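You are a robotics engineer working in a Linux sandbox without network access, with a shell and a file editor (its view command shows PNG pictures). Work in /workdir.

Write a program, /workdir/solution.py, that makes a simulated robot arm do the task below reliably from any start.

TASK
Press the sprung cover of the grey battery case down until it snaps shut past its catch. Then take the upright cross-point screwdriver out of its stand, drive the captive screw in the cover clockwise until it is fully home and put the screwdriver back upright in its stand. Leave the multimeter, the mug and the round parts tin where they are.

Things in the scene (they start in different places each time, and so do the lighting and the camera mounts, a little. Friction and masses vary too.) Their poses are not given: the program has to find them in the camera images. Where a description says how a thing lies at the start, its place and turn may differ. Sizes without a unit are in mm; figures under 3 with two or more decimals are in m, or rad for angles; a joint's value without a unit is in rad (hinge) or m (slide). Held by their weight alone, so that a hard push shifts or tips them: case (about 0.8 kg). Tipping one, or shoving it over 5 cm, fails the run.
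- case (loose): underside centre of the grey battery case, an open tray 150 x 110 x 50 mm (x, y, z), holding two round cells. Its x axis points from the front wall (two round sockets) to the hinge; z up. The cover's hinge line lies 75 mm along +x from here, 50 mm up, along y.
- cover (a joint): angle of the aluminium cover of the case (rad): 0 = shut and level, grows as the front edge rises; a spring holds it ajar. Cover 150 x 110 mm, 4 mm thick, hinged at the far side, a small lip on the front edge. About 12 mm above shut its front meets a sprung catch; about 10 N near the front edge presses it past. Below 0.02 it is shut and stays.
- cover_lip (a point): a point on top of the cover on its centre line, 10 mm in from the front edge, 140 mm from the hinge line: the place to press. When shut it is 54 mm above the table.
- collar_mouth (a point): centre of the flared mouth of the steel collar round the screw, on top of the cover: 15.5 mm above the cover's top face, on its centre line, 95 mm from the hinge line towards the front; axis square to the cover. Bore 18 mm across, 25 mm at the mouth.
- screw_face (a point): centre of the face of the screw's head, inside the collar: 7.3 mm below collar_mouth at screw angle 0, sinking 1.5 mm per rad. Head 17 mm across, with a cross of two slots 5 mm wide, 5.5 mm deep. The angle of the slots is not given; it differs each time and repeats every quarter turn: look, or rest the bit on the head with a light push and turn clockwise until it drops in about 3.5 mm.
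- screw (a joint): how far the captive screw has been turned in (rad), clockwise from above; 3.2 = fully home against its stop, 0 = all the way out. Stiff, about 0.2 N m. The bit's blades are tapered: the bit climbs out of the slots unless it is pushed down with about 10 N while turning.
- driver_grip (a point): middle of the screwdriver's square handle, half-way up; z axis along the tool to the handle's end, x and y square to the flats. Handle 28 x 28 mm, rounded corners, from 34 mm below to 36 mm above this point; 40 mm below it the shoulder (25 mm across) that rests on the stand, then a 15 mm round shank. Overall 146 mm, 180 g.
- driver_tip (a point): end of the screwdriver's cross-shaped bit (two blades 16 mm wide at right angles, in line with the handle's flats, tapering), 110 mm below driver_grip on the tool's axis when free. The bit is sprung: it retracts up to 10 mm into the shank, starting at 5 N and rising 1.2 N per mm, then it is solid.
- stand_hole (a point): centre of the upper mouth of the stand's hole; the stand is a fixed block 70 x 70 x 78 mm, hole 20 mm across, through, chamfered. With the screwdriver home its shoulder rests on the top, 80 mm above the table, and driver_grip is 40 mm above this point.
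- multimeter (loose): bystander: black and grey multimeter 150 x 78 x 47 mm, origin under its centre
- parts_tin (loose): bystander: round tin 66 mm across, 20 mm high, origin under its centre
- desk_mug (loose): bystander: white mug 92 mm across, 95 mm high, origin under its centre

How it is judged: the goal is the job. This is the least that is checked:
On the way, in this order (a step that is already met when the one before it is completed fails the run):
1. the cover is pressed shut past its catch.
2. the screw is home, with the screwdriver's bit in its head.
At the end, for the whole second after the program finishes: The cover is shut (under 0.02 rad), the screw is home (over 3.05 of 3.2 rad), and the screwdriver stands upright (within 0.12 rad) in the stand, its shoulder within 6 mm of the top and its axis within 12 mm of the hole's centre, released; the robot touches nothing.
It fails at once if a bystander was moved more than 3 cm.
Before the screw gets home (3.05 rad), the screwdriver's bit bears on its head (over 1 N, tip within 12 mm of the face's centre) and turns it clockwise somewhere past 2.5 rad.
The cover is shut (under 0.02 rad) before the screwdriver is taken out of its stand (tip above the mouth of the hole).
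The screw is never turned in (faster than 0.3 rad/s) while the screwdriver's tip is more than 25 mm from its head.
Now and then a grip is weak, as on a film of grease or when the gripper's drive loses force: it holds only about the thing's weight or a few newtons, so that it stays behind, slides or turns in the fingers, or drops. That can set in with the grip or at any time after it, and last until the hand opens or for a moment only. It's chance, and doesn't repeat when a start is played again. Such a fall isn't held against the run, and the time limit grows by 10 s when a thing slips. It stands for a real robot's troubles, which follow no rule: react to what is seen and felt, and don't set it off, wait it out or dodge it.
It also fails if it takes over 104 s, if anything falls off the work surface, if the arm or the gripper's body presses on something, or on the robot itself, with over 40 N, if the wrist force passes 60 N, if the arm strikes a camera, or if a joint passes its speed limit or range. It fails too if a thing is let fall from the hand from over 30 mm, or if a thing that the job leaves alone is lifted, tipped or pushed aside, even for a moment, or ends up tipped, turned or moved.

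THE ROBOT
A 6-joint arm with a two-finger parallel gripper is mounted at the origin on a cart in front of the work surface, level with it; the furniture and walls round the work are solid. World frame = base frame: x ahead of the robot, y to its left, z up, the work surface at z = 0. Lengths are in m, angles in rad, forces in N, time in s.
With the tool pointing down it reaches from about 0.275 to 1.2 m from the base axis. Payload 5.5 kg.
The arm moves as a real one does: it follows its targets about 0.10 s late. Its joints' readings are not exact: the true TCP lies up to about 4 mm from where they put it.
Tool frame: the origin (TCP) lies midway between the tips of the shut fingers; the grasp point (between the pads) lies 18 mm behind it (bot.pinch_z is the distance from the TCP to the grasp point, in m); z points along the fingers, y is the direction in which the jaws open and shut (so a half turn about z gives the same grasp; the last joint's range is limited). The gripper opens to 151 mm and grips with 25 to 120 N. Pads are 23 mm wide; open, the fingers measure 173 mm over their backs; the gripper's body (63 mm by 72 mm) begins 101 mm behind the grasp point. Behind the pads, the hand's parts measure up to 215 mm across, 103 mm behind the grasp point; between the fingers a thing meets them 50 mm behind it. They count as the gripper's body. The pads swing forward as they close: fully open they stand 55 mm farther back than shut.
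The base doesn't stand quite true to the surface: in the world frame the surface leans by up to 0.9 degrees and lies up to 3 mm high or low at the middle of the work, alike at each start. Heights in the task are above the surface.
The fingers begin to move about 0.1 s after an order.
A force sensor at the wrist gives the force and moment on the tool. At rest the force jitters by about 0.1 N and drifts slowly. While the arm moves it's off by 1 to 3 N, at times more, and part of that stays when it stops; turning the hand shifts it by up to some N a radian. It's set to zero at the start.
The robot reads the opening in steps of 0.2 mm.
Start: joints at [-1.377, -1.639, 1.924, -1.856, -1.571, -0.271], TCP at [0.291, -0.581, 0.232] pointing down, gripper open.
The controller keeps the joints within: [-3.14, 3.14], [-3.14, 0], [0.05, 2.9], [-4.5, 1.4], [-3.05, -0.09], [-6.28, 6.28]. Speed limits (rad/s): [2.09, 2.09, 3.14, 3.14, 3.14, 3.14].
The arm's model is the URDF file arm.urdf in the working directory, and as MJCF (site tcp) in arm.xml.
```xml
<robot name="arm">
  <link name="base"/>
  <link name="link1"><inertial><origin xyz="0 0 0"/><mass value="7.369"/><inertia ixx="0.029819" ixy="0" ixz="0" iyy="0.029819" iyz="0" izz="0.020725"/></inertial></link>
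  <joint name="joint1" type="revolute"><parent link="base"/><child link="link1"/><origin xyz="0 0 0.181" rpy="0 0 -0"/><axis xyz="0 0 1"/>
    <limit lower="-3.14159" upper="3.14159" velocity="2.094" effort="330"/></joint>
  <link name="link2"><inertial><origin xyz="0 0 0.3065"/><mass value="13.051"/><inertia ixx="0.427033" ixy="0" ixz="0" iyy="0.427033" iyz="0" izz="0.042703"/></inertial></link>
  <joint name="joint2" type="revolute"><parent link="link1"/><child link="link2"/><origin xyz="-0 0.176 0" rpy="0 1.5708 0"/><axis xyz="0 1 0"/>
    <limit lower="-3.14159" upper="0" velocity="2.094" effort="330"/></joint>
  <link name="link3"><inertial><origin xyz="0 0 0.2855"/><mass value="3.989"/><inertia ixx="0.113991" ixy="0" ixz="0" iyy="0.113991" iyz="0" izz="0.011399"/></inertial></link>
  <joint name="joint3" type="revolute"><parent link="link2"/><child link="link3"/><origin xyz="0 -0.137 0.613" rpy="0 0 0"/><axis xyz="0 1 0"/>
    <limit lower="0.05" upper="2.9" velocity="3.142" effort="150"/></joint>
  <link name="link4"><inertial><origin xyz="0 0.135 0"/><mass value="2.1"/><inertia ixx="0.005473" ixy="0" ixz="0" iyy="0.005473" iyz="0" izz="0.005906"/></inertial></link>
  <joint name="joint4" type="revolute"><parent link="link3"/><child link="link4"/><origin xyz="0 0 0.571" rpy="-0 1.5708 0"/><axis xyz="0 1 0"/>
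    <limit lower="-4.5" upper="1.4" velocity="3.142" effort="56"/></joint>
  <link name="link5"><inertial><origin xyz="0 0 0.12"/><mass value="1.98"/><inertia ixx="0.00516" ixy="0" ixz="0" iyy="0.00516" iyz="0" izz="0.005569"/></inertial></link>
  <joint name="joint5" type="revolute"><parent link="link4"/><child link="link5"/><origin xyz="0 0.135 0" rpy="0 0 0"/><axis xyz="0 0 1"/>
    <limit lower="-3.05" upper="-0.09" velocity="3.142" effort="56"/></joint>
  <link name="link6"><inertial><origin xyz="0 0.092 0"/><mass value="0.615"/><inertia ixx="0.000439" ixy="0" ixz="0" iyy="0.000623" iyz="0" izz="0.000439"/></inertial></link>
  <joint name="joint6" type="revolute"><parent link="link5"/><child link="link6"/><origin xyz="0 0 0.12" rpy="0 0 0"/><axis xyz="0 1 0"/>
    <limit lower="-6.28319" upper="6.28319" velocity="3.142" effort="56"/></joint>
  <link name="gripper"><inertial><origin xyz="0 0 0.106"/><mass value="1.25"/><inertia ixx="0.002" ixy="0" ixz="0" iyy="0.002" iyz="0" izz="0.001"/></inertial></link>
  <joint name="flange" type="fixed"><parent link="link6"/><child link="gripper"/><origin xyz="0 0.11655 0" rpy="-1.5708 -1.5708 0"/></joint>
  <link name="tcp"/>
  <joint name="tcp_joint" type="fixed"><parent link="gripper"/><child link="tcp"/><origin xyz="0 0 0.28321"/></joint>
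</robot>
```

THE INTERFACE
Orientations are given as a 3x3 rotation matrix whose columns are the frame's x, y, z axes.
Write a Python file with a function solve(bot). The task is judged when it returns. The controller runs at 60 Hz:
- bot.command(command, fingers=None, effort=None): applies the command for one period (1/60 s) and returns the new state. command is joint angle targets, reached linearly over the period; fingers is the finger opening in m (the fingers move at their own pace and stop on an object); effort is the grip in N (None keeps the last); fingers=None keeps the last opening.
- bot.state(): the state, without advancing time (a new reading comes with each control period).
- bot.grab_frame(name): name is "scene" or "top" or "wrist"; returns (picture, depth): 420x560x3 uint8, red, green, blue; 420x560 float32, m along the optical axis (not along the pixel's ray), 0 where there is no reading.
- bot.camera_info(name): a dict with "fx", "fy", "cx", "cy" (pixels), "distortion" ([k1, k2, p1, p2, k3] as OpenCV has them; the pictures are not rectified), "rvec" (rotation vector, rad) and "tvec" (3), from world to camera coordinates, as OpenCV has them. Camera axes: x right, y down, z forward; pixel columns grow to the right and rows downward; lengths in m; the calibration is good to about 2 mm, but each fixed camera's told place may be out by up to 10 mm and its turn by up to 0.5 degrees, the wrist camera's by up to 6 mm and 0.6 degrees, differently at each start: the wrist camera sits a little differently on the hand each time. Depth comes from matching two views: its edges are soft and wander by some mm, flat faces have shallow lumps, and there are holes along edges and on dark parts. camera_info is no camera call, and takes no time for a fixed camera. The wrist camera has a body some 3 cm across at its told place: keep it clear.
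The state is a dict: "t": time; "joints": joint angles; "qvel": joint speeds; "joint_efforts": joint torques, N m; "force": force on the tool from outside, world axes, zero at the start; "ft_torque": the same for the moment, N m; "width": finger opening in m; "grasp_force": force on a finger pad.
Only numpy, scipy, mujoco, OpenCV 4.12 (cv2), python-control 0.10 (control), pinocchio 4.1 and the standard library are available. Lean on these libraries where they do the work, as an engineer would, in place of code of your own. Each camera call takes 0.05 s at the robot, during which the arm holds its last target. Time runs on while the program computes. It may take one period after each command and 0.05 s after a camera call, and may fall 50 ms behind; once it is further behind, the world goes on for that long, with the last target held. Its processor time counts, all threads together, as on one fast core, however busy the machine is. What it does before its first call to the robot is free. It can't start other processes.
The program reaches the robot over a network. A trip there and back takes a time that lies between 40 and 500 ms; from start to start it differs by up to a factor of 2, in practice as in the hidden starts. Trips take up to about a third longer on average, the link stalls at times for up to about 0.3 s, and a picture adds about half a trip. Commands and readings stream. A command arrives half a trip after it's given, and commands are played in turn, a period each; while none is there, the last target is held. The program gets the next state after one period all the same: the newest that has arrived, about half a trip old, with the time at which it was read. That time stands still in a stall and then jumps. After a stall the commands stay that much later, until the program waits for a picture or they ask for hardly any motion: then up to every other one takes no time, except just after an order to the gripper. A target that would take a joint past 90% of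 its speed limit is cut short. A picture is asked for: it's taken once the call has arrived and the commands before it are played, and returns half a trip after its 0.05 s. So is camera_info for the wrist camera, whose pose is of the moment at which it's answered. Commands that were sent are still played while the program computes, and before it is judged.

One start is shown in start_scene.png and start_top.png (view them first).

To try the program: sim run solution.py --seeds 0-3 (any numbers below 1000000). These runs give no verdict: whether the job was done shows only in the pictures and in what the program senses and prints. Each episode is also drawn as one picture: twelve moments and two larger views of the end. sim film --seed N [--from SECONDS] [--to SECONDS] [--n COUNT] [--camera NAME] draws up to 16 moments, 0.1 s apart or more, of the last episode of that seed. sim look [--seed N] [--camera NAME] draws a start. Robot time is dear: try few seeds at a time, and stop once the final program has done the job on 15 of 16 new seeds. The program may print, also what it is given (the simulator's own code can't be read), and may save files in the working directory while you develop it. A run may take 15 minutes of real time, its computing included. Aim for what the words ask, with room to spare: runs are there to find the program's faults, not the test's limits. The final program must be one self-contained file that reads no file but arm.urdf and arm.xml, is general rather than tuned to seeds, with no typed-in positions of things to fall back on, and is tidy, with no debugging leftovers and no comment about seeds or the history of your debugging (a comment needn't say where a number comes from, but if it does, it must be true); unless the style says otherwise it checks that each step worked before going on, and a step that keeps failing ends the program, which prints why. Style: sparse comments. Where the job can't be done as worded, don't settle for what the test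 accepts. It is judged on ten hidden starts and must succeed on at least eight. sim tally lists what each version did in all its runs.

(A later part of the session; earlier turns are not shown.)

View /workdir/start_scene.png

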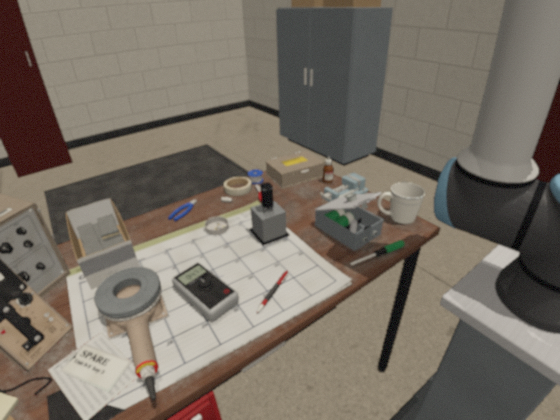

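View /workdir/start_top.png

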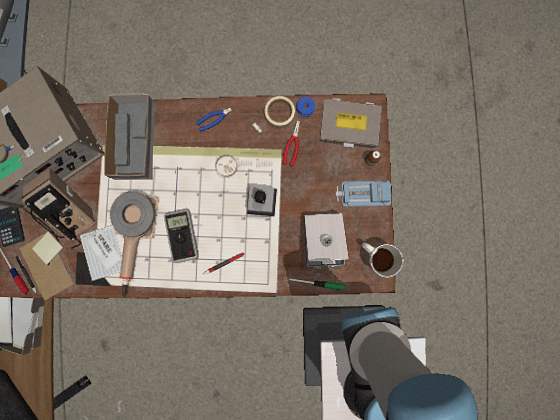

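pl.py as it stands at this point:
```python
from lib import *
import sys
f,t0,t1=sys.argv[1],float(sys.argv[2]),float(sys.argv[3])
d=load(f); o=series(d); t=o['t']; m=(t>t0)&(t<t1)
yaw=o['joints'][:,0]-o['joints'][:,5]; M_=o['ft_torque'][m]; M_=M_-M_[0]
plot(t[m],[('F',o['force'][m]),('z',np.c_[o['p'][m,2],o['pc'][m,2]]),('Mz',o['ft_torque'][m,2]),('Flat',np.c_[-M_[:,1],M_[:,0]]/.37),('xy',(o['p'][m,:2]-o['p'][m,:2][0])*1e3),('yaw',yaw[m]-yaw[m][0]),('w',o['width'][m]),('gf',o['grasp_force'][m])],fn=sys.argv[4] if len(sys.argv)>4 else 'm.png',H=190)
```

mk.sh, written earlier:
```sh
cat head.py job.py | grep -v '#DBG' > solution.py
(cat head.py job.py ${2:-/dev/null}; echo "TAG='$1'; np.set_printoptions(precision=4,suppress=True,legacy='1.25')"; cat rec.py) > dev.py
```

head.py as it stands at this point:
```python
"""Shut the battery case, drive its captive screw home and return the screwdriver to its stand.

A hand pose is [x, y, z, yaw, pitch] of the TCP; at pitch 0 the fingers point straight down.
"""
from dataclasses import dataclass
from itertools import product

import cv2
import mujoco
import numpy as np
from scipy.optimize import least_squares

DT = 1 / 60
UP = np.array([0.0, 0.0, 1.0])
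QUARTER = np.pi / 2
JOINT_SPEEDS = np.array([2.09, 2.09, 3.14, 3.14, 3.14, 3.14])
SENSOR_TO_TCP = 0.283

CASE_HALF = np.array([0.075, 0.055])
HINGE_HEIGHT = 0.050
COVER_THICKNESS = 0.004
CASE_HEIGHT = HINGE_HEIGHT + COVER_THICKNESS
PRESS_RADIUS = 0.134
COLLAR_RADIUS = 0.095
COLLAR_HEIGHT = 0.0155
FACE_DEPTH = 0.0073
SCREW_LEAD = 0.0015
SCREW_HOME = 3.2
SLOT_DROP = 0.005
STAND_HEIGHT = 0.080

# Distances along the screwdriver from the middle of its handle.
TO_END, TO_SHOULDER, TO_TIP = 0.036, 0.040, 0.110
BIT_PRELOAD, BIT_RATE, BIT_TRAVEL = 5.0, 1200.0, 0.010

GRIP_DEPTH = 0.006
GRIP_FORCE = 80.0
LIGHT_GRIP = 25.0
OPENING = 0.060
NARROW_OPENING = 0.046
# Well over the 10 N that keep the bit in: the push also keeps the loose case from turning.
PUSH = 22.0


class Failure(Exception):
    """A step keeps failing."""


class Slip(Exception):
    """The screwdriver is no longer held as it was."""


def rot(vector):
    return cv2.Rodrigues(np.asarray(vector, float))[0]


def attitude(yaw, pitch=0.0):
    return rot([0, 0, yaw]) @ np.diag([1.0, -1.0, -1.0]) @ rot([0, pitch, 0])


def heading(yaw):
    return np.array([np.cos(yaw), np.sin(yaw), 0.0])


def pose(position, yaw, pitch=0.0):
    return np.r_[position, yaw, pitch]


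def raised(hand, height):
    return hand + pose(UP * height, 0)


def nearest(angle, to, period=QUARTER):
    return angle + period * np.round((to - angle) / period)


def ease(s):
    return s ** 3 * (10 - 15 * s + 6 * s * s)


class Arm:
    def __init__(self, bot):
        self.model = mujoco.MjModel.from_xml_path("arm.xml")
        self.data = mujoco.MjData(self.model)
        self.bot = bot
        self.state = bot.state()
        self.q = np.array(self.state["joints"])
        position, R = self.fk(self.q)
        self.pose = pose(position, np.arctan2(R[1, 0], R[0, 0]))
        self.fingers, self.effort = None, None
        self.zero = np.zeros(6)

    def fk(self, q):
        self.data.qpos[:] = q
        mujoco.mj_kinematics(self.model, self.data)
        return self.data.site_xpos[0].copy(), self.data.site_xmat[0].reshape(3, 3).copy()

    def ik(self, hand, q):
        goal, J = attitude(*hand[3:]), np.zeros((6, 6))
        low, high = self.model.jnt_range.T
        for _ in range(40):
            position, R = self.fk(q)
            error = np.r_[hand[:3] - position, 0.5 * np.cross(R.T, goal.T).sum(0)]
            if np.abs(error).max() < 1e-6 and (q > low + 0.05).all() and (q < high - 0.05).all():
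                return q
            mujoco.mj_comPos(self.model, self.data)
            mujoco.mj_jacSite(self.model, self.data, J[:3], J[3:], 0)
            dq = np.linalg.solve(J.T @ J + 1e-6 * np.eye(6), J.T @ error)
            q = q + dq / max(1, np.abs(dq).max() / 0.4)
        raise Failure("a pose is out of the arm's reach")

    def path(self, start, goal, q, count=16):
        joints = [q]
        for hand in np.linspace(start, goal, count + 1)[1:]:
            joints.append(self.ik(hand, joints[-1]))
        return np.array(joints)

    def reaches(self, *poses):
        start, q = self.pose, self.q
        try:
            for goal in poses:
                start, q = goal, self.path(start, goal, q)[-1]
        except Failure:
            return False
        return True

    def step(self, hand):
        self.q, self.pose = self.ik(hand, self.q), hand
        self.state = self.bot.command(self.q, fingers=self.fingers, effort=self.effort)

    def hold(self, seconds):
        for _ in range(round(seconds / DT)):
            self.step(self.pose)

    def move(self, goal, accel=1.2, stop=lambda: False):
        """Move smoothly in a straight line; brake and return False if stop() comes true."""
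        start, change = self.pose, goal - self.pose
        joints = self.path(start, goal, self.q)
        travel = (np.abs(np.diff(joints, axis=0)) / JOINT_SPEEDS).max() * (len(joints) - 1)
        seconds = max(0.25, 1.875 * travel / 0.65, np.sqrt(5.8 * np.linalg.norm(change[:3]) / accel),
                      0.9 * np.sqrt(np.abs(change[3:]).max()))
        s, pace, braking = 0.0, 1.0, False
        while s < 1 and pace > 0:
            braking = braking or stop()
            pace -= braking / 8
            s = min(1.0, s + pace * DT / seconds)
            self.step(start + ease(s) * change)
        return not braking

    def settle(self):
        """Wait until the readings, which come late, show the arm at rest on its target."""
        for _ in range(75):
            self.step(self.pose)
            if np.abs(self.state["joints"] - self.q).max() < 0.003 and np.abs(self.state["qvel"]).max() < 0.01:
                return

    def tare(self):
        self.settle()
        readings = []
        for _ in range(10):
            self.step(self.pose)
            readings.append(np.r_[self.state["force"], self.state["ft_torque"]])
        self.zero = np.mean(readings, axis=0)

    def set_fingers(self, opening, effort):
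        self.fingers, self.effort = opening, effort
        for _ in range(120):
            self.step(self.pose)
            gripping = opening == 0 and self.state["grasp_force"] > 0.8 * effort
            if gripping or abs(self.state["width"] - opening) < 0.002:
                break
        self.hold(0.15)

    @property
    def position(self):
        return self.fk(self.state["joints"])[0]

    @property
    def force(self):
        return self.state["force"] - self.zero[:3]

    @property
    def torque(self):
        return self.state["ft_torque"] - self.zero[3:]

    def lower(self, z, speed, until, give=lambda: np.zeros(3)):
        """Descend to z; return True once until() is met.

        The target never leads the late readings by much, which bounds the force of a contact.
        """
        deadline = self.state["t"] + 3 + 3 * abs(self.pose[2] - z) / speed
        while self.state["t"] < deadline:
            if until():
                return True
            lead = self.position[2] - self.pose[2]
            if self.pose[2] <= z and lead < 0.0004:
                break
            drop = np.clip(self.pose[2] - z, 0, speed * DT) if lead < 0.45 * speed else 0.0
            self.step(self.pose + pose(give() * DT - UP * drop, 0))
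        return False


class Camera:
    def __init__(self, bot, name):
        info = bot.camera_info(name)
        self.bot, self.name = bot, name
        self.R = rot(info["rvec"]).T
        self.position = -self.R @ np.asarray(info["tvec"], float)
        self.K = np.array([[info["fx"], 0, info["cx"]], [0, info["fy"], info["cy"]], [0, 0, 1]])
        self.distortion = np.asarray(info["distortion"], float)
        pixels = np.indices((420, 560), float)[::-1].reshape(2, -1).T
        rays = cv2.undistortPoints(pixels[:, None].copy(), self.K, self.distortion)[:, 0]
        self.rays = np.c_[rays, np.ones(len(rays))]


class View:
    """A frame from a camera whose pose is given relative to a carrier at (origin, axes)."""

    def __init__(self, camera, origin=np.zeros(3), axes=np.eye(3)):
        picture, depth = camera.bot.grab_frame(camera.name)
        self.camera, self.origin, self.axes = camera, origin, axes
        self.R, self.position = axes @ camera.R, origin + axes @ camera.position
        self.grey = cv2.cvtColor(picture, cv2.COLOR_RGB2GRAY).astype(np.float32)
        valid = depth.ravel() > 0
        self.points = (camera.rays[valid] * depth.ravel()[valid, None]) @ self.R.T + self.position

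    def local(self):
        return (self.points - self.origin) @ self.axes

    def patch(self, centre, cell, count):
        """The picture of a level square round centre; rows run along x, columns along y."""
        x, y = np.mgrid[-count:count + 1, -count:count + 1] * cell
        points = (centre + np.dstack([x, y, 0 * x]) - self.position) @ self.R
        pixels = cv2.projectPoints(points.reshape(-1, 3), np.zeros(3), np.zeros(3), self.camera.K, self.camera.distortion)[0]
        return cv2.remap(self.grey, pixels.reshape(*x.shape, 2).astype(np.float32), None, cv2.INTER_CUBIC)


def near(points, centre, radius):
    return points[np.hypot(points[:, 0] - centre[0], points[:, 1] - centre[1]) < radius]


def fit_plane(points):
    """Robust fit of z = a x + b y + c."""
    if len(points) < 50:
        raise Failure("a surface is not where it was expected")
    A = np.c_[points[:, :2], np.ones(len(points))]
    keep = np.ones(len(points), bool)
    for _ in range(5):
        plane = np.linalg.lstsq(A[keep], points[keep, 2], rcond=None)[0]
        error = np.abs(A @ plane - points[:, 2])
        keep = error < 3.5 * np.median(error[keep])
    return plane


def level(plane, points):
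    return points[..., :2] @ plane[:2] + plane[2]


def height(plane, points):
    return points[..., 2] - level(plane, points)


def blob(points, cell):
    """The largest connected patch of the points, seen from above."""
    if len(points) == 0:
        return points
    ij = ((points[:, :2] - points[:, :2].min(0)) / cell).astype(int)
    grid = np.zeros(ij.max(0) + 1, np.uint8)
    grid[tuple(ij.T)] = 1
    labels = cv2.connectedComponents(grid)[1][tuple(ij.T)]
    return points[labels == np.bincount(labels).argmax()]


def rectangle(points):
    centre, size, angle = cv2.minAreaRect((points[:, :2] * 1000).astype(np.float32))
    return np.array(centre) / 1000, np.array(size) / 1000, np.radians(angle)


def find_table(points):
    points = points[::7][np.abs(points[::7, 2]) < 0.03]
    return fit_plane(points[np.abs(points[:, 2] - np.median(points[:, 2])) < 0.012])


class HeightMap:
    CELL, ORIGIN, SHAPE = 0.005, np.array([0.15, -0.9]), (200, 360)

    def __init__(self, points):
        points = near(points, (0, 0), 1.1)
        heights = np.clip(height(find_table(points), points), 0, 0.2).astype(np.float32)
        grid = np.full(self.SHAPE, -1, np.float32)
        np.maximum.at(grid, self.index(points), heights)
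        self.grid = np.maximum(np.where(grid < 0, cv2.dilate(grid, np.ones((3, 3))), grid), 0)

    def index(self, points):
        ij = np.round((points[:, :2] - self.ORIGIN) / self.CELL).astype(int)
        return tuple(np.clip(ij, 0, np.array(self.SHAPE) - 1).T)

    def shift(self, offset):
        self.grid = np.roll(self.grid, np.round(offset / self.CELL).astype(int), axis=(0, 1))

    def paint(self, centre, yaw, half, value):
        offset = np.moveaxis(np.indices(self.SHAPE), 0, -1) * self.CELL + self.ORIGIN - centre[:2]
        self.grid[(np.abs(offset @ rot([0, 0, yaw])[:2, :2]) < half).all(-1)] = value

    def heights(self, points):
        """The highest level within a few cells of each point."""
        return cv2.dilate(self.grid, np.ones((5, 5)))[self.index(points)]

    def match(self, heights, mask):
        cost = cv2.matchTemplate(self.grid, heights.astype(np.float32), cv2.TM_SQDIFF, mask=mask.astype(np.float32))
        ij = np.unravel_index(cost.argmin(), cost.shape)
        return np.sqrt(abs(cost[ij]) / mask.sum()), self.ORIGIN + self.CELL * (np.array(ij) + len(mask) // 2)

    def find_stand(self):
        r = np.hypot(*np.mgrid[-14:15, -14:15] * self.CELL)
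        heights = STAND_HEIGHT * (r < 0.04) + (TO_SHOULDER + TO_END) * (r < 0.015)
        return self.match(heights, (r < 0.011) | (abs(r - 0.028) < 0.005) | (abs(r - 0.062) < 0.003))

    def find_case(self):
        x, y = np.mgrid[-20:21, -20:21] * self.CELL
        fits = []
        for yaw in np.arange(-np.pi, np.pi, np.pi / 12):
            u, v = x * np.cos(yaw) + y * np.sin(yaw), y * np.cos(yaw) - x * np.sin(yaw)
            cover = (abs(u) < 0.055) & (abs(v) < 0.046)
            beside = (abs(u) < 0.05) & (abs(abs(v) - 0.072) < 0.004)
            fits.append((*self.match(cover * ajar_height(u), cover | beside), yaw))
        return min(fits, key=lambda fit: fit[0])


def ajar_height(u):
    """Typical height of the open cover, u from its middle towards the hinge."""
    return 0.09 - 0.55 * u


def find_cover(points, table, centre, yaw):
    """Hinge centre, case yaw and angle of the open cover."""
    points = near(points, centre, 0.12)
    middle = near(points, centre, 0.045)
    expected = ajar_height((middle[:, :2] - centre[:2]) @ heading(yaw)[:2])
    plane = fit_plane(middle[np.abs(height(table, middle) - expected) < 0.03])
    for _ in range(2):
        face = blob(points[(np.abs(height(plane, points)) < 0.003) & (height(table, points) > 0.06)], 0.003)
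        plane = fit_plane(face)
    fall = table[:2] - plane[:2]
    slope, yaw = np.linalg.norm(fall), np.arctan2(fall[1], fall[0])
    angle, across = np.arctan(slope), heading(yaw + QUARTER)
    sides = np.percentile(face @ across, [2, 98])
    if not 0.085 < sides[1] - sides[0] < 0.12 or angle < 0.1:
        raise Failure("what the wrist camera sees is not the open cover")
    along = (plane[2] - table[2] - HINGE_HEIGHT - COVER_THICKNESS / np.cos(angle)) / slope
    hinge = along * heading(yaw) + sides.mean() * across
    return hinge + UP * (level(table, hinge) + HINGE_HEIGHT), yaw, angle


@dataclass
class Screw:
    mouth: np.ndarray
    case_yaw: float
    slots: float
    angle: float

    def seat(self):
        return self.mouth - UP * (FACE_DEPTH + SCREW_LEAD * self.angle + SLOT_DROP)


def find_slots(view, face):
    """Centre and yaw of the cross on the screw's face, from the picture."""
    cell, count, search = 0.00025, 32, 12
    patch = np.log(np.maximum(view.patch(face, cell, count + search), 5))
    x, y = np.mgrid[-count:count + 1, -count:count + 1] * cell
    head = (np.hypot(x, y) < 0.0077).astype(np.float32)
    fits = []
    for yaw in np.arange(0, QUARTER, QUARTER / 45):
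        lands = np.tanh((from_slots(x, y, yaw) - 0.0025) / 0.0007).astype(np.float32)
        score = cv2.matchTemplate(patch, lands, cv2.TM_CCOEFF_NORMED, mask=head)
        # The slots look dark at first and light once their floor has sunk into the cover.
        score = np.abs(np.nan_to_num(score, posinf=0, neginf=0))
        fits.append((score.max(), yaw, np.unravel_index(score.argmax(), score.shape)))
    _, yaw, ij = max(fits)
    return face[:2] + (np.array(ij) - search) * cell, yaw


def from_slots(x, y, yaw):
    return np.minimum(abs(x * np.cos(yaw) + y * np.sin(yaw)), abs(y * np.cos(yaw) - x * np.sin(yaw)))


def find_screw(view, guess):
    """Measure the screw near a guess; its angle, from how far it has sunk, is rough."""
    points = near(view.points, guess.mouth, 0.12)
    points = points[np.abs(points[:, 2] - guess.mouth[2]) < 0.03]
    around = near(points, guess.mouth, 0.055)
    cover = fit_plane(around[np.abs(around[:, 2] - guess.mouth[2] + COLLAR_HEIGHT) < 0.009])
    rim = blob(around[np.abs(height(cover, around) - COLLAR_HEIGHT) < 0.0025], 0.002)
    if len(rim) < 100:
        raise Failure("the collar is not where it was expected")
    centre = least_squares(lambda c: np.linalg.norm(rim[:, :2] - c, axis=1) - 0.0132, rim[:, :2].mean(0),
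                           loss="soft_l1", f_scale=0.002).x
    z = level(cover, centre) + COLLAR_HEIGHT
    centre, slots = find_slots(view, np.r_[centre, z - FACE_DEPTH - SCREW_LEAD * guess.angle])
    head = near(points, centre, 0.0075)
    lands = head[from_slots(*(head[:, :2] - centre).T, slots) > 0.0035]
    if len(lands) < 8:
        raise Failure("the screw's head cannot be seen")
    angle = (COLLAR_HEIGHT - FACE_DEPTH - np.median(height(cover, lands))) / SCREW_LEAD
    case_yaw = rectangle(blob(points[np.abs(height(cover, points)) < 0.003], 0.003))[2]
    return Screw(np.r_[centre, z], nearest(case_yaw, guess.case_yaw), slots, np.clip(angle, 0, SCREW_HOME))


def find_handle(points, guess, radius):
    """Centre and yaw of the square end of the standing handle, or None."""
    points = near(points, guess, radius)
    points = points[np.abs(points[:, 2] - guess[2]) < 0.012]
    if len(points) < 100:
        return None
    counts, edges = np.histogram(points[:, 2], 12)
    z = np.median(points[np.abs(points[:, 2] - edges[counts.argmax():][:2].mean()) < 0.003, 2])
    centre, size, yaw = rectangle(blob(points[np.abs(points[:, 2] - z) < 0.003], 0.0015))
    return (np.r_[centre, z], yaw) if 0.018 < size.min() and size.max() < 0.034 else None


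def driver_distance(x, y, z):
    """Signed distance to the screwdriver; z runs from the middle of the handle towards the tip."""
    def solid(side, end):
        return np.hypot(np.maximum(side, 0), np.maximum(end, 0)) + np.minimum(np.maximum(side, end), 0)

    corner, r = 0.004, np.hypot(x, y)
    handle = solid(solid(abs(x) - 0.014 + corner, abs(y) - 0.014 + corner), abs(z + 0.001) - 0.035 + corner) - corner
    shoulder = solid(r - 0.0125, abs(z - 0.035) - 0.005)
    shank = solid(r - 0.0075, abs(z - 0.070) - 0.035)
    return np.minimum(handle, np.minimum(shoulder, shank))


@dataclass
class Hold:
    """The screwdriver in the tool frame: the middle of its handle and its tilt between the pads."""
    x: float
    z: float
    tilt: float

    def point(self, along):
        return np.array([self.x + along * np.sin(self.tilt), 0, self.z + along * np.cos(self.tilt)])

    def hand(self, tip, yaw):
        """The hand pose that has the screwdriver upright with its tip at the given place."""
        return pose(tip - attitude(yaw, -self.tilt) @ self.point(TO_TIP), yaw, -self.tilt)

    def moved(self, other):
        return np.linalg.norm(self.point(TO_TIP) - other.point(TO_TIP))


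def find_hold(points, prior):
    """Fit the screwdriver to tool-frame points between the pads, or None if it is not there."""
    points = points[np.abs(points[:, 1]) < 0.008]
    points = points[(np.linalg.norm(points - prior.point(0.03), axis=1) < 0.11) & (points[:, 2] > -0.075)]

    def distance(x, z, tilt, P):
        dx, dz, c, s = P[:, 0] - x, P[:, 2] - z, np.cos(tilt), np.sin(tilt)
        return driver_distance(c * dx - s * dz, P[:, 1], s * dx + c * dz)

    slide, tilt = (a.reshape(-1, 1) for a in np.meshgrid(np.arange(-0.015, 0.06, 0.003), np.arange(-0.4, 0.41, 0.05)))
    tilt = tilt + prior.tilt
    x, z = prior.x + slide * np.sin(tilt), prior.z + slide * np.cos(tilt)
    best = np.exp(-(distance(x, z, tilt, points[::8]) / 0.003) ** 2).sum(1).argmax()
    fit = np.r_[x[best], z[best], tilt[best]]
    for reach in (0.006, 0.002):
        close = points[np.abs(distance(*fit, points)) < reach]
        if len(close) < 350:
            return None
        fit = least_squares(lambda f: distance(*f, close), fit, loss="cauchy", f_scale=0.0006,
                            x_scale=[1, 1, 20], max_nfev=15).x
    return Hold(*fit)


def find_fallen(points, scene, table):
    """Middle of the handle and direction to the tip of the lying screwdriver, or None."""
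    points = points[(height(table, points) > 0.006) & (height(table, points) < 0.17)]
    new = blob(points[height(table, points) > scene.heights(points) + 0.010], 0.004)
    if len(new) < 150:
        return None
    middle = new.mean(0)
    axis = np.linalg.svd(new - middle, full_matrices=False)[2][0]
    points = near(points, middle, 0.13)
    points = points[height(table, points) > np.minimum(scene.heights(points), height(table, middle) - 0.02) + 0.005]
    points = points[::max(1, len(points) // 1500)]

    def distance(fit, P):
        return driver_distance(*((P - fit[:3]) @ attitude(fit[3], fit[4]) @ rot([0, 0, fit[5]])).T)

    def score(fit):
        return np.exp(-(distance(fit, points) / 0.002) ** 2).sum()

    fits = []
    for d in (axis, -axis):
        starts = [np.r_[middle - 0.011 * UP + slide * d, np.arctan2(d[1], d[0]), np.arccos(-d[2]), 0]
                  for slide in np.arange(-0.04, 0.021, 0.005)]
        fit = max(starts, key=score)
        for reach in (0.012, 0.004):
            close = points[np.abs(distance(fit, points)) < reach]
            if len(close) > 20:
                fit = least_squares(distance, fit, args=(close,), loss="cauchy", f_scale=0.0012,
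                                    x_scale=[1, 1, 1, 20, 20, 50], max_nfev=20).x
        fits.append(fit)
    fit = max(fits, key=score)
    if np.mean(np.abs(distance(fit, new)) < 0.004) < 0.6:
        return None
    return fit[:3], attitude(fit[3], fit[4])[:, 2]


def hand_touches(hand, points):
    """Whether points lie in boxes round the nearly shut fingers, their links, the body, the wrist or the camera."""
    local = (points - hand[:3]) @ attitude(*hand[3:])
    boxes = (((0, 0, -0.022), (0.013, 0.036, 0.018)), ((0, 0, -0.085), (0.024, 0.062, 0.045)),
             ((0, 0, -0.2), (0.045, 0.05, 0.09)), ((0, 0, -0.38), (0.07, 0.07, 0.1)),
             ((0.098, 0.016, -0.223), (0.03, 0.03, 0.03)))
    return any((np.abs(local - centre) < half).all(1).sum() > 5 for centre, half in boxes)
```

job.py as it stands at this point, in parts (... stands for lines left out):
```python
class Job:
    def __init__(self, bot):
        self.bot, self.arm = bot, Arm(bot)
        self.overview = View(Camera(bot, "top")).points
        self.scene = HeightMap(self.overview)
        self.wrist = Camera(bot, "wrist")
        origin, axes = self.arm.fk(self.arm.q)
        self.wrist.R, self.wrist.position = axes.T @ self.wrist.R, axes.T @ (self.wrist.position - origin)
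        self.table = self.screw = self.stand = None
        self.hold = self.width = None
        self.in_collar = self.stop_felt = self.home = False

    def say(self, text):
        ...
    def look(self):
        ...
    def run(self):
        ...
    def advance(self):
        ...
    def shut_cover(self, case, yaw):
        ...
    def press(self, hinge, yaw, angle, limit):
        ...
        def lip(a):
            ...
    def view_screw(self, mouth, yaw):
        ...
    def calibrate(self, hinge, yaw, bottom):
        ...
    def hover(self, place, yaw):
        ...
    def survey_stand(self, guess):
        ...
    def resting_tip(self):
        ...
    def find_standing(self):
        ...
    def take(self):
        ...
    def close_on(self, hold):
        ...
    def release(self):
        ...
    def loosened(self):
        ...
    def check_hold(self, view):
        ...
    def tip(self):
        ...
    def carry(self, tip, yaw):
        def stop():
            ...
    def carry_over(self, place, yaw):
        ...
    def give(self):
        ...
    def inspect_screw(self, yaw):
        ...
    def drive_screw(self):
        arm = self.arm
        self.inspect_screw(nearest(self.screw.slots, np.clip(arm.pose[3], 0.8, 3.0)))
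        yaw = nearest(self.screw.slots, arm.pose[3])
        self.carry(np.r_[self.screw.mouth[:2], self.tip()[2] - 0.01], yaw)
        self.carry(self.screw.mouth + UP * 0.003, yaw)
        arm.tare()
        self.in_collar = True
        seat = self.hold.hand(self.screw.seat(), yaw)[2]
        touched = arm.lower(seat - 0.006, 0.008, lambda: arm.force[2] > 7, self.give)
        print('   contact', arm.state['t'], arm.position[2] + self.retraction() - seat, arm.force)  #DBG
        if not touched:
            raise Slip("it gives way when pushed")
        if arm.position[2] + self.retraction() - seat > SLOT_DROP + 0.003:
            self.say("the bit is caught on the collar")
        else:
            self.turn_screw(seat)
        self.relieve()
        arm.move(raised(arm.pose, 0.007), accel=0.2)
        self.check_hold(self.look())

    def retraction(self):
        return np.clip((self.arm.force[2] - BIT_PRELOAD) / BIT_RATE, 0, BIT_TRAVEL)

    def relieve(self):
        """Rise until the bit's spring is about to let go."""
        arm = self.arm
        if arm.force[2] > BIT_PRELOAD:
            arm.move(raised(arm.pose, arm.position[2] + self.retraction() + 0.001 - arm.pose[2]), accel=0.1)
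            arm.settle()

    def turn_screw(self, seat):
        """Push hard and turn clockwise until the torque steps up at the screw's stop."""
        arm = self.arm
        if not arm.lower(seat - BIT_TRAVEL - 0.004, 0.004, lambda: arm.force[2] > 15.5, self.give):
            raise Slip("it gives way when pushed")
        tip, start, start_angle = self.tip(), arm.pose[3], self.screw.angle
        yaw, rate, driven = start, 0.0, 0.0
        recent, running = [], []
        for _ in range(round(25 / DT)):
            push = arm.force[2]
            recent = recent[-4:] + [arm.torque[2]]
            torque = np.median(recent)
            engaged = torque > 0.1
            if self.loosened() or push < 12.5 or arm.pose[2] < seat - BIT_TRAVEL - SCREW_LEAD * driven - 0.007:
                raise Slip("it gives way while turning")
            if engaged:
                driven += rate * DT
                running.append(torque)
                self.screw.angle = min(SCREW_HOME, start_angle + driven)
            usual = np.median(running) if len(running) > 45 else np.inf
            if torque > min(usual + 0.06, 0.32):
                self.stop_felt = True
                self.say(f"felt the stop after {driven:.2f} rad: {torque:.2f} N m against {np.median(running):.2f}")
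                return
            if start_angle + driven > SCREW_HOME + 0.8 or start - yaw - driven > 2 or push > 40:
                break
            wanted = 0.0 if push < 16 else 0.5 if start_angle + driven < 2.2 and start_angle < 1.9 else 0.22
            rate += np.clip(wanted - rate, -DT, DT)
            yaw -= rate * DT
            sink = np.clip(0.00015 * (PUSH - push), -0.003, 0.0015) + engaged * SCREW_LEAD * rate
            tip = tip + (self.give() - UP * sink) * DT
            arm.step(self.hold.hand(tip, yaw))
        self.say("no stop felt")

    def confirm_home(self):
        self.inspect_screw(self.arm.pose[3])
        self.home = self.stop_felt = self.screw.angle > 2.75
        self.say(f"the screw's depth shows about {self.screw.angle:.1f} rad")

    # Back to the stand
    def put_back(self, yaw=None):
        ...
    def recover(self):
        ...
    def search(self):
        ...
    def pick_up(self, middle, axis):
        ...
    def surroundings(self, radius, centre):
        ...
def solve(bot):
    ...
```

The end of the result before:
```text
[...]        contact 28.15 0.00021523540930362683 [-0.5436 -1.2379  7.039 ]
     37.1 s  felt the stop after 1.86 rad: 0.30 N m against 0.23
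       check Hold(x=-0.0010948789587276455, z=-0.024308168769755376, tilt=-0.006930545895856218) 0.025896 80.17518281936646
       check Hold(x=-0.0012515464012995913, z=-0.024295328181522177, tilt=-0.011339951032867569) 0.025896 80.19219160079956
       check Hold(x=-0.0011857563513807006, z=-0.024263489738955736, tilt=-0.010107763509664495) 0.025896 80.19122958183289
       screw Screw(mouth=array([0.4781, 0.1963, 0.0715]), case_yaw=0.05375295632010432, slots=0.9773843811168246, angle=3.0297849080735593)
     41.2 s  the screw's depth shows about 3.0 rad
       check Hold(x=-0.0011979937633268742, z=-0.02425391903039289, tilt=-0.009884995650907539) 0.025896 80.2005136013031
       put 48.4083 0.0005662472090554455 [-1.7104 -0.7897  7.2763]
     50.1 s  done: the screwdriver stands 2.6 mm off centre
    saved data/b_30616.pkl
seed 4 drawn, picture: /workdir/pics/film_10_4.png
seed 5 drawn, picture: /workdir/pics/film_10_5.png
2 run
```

```bash
cd /workdir; python3 pl.py data/b_30854.pkl 41 53.5 m.png; python3 pl.py data/b_30616.pkl 26 38.5 m2.png
```

View /workdir/m.png

View /workdir/m2.png

View /workdir/pics/film_10_5.png

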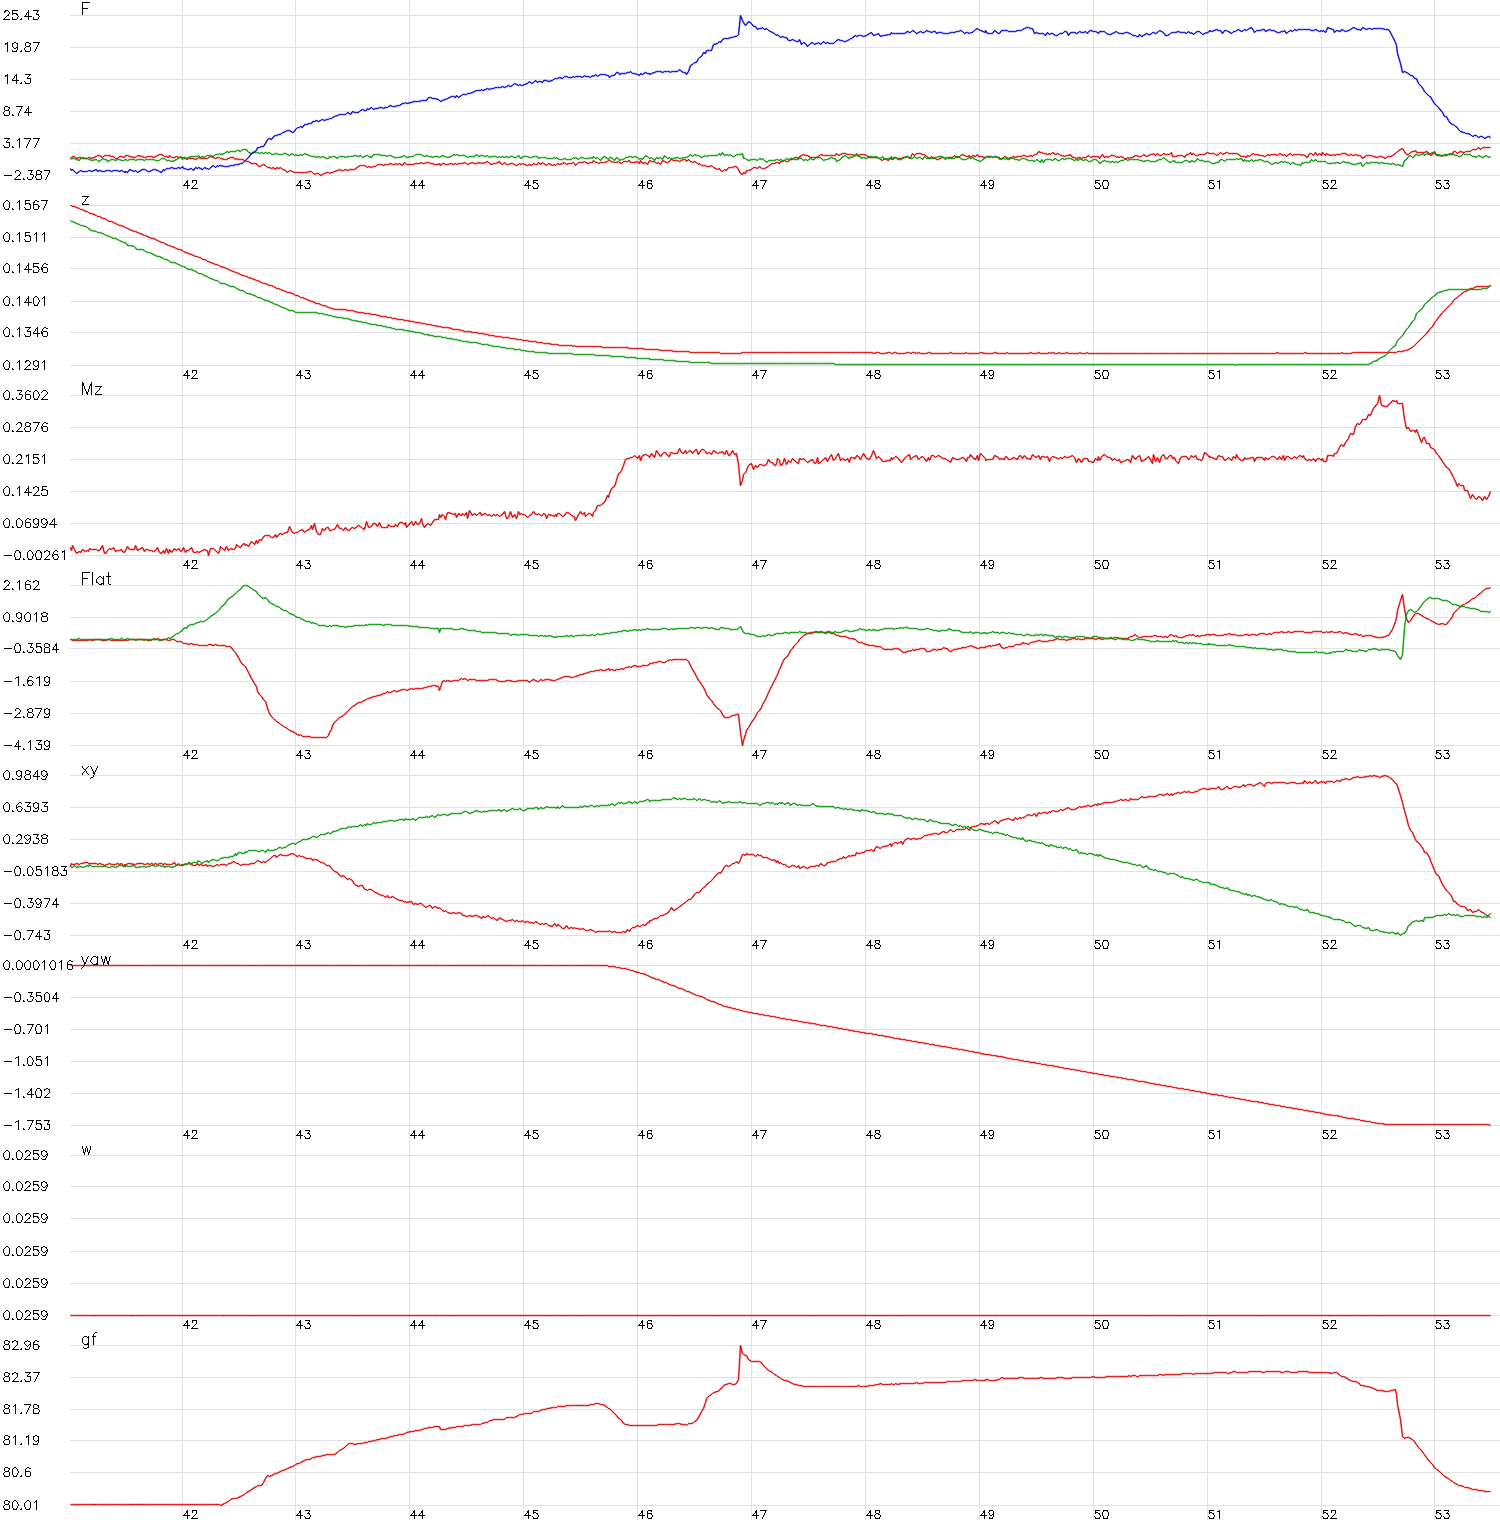

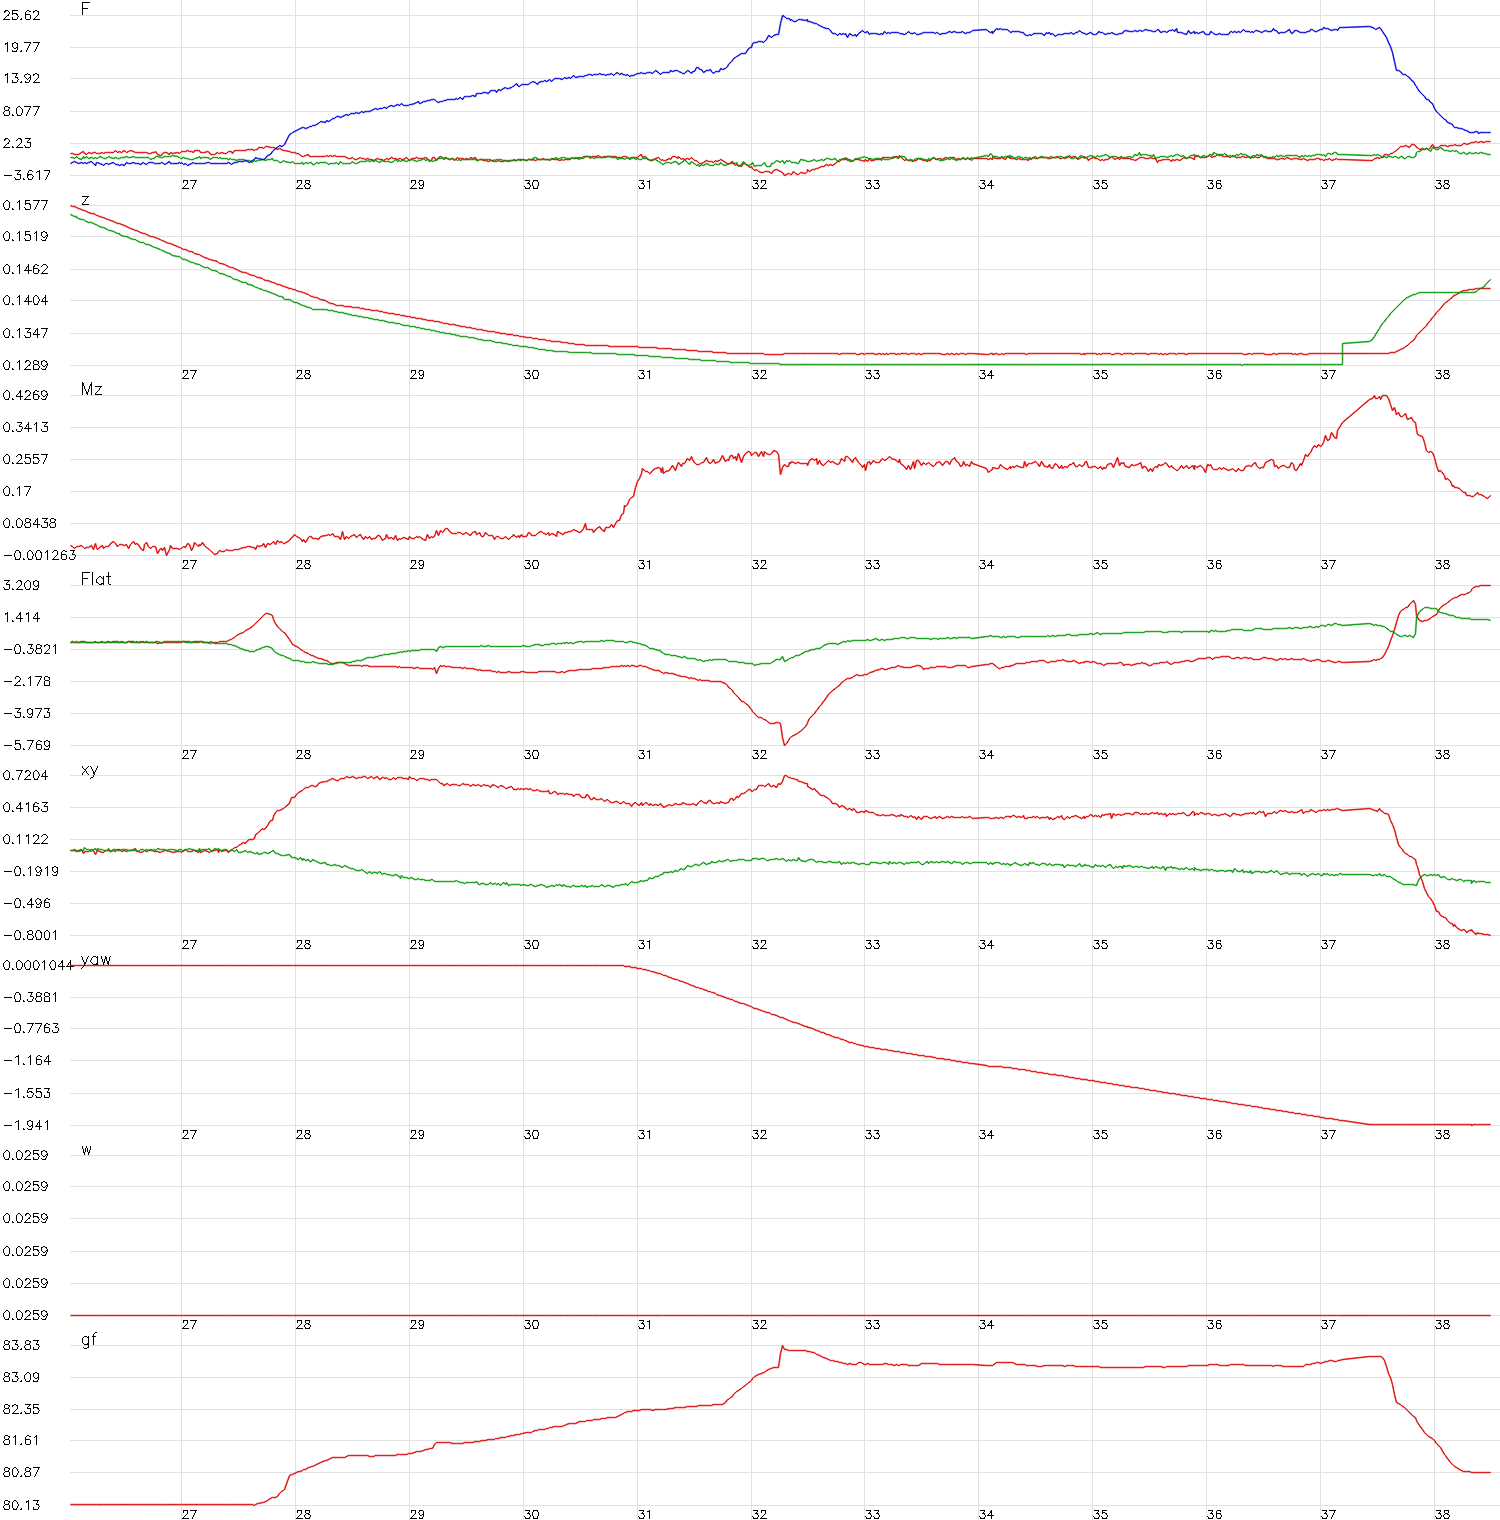

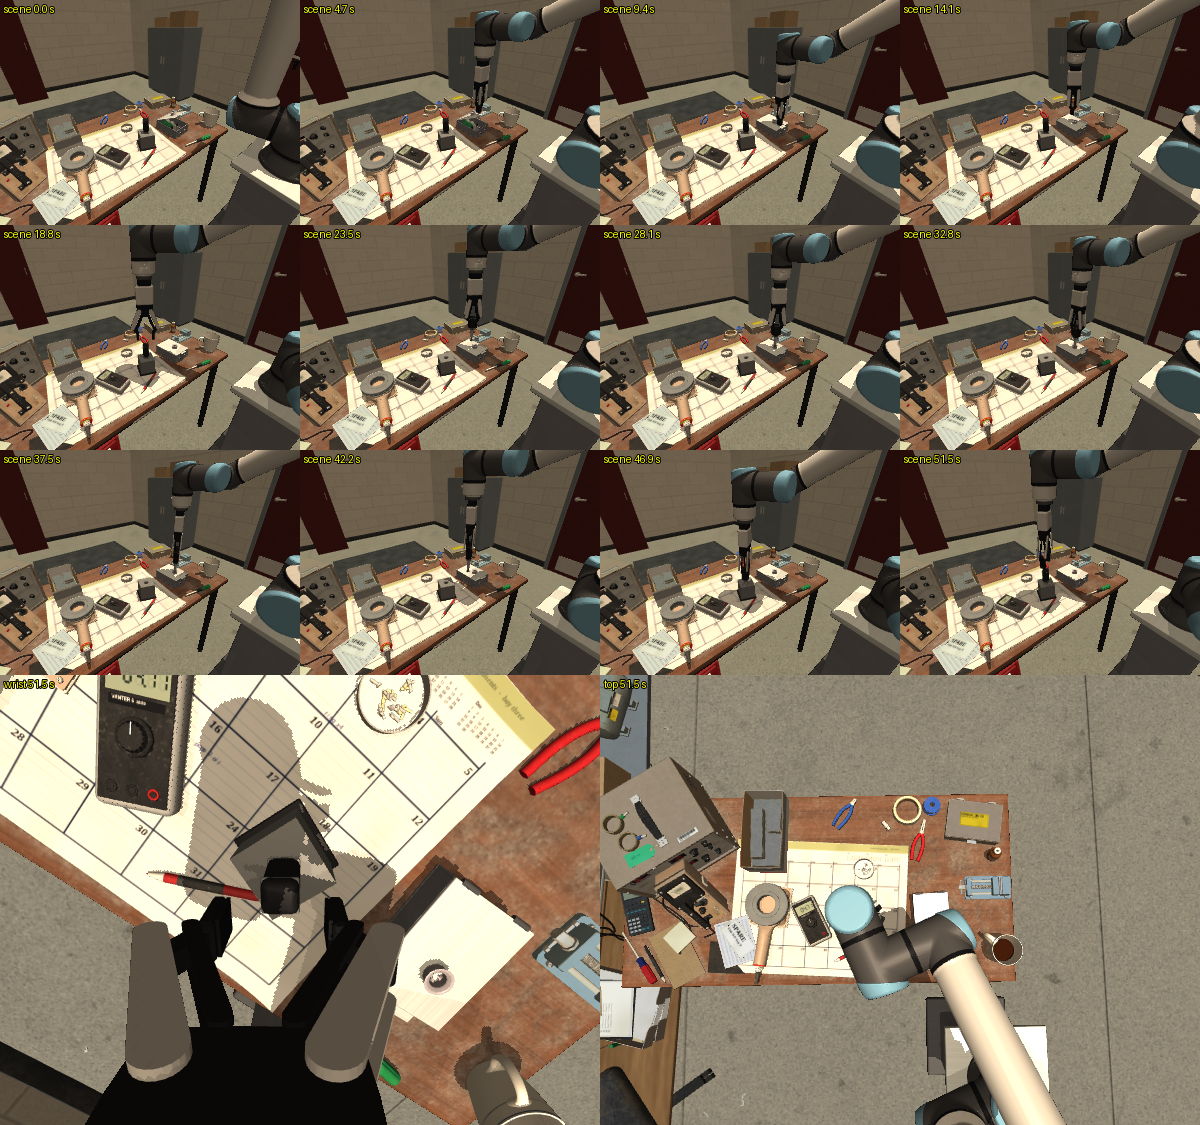

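```bash
cd /workdir; python3 - <<'E'
s=open('head.py').read()
s=s.replace('''        return self.mouth - UP * (FACE_DEPTH + SCREW_LEAD * self.angle + SLOT_DROP)
''','''        """Where the tip rests: down in the slots, but no lower than the cover's top."""
        return self.mouth - UP * min(FACE_DEPTH + SCREW_LEAD * self.angle + SLOT_DEPTH, COLLAR_HEIGHT)
''').replace("SLOT_DROP = 0.005","SLOT_DEPTH = 0.0055")
open('head.py','w').write(s)
s=open('job.py').read()
a=s.index("        touched = arm.lower(seat - 0.006"); b=s.index("    def retraction")
s=s[:a]+'''        touched = arm.lower(seat - 0.006, 0.008, lambda: arm.force[2] > 7, self.give)
        print('   contact', arm.state['t'], arm.position[2] + self.retraction() - seat, arm.force)  #DBG
        if touched and arm.position[2] + self.retraction() - seat > SLOT_DEPTH + 0.002:
            self.say("the bit is caught on the collar")
        elif touched and arm.lower(seat - BIT_TRAVEL - 0.003, 0.004, lambda: arm.force[2] > 15.5, self.give):
            self.stop_felt = self.turn_screw()
        if not self.stop_felt:
            self.check_hold(self.look())
        self.relieve()
        arm.move(raised(arm.pose, 0.007), accel=0.2)
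        self.check_hold(self.look())

'''+s[b:]
a=s.index("    def turn_screw"); b=s.index("    def confirm_home")
s=s[:a]+'''    def turn_screw(self):
        """Push hard and turn clockwise; True once the torque steps up at the screw's stop."""
        arm, screw = self.arm, self.screw
        tip, start, start_angle = self.tip(), arm.pose[3], screw.angle
        yaw, rate, driven, recent = start, 0.0, 0.0, []
        for _ in range(round(20 / DT)):
            push = arm.force[2]
            recent = recent[-4:] + [arm.torque[2]]
            torque = np.median(recent)
            engaged = torque > 0.1
            driven += engaged * rate * DT
            screw.angle = min(SCREW_HOME, start_angle + driven)
            if engaged and driven > 0.25:
                self.torques.append(torque)
            usual = np.median(self.torques) if len(self.torques) > 30 else 0.26
            if torque > usual + 0.065:
                self.say(f"felt the stop after {driven:.2f} rad: {torque:.2f} N m against {usual:.2f}")
                return True
            if self.loosened() or not 12.5 < push < 40 or tip[2] < screw.seat()[2] - BIT_TRAVEL - 0.008:
                self.say("the push on the screw is lost")
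                return False
            if start_angle + driven > SCREW_HOME + 0.7 or start - yaw - driven > 2:
                break
            solid = push > BIT_PRELOAD + BIT_RATE * BIT_TRAVEL + 0.5
            wanted = solid * (0.5 if screw.angle < 2.4 else 0.22)
            rate += np.clip(wanted - rate, -DT, DT)
            yaw -= rate * DT
            sinking = engaged and screw.seat()[2] > screw.mouth[2] - COLLAR_HEIGHT
            sink = max(0.00012 * (PUSH - push), -0.003) + sinking * SCREW_LEAD * rate if solid else 0.0012
            tip = tip + (self.give() - UP * sink) * DT
            arm.step(self.hold.hand(tip, yaw))
        self.say("no stop felt")
        return False

'''+s[b:]
s=s.replace("        self.hold = self.width = None\n","        self.hold = self.width = None\n        self.torques = []\n")
open('job.py','w').write(s)
E
cat > inj1.py <<'E'

_turn=Job.turn_screw
_n=[0]
def _t(self):
    _n[0]+=1
    if _n[0]==1:
        lo=self.loosened; t0=self.arm.state['t']
        def f():
            if self.arm.state['t']>t0+2.5:
                del self.loosened; raise Slip('staged')
            return lo()
        self.loosened=f
    return _turn(self)
Job.turn_screw=_t
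_pb=Job.put_back
def _p(self,yaw=None):
    if _n[0]<100:
        _n[0]=100
        arm=self.arm
        spot=(self.stand+self.screw.mouth)/2+np.array([0.0,0.02,0]); spot[2]=level(self.table,spot)+0.003
        self.carry_over(spot,arm.pose[3]); self.carry(spot+UP*0.01,arm.pose[3])
        h=self.hold.hand(spot,arm.pose[3]); self.hold.tilt+=0.25; h=self.hold.hand(spot,arm.pose[3]); self.hold.tilt-=0.25
        arm.move(h); arm.lower(h[2]-.01,.005,lambda:arm.state['force'][2]>1)
        arm.set_fingers(.06,25); arm.hold(1.0); arm.set_fingers(0.0,25); raise Slip('staged drop')
    return _pb(self,yaw)
Job.put_back=_p
E
sh mk.sh c inj1.py; sim run dev.py --seeds 5
```

```text
seed 5: ran (71.69 s, 1.26 s of it while the program computed)
  peaks (forces smoothed over 0.04 s; joint_speed as a share of its limit): {'wrist_N': 21.71, 'joint_speed': 0.64}
  printed:
     11.3 s  pressed: the cover stands at 0.007 rad
     15.4 s  the screw starts at about 1.7 rad
       calib [ 0.0001 -0.0002  0.0002] [-0.0045 -0.002  -0.004 ] Screw(mouth=array([0.483 , 0.1946, 0.0679]), case_yaw=0.08494077395402072, slots=1.0122909661567112, angle=1.6684915317799984) Screw(mouth=array([0.4736, 0.1977, 0.0675]), case_yaw=0.07387647979058318, slots=1.0122909661567112, angle=1.713411079844046)
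       stand [0.4775 0.3981 0.0799] [0.0681 0.0694] (array([0.4759, 0.3991, 0.1557]), 1.0096142895240998)
       take [0.4762 0.3988 0.1558] 1.0083550138026558 Hold(x=-0.0011577914984008425, z=-0.024106038889168152, tilt=0.003312007342733888) 0.025896
     20.9 s  holding the screwdriver
       check Hold(x=-0.0011823422629773977, z=-0.024124742419114806, tilt=-0.003718229518966616) 0.025896 80.11005429305897
       check Hold(x=-0.0012808440962886558, z=-0.02420692099246659, tilt=-0.006338587669897596) 0.025896 80.10613463977734
       screw Screw(mouth=array([0.4792, 0.1957, 0.0713]), case_yaw=0.07660844198294893, slots=1.0122909661567112, angle=1.6546176004630306)
       contact 28.2667 0.001042229562046637 [-1.0703 -0.0691  7.1572]
     32.9 s  slip: staged
       recover Hold(x=-0.0011974545606195303, z=-0.02419414484085952, tilt=-0.004424442378353246) 0.025896 80.16144181619914 True
       take [0.4764 0.1964 0.2022] 0.6094205398856746 Hold(x=-0.0010512594779348928, z=-0.02364813129470675, tilt=-0.0033831667538065553) 0.025896
     38.0 s  holding the screwdriver
       check Hold(x=-0.0011320667632132282, z=-0.02357785536102326, tilt=-0.004835616328653027) 0.02573 81.30383763229474
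       check Hold(x=-0.0010741327815833152, z=-0.023579819881521007, tilt=-0.007880888438545784) 0.02573 81.30113247345435
       screw Screw(mouth=array([0.4774, 0.1956, 0.0715]), case_yaw=0.04842447864393856, slots=0.5934119456780721, angle=2.136200612723807)
       contact 44.3167 0.0007033980013997354 [-1.8452 -2.1028  7.2596]
     53.8 s  felt the stop after 1.44 rad: 0.28 N m against 0.22
       check Hold(x=-0.0010904828165787571, z=-0.023610560038977074, tilt=-0.0007486376317591732) 0.02573 81.24271825683536
       check Hold(x=-0.001211133190925134, z=-0.023595091187511567, tilt=6.0053360374732526e-05) 0.02573 81.26393011392793
       check Hold(x=-0.0010811272599919887, z=-0.023585930563279497, tilt=-0.00036676433147733473) 0.02573 81.26590288651641
       screw Screw(mouth=array([0.4765, 0.1959, 0.0715]), case_yaw=0.01971749543397185, slots=0.9424777960769379, angle=2.822813142772639)
     57.9 s  the screw's depth shows about 2.8 rad
     64.2 s  slip: staged drop
       recover False 0.0 0.0 False
     70.0 s  the screwdriver lies at [0.562 0.364 0.015]
    Stopped: the fingers cannot get at the fallen screwdriver
    saved data/c_30616.pkl
seed 5 drawn, picture: /workdir/pics/film_11_5.png
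1 run
```

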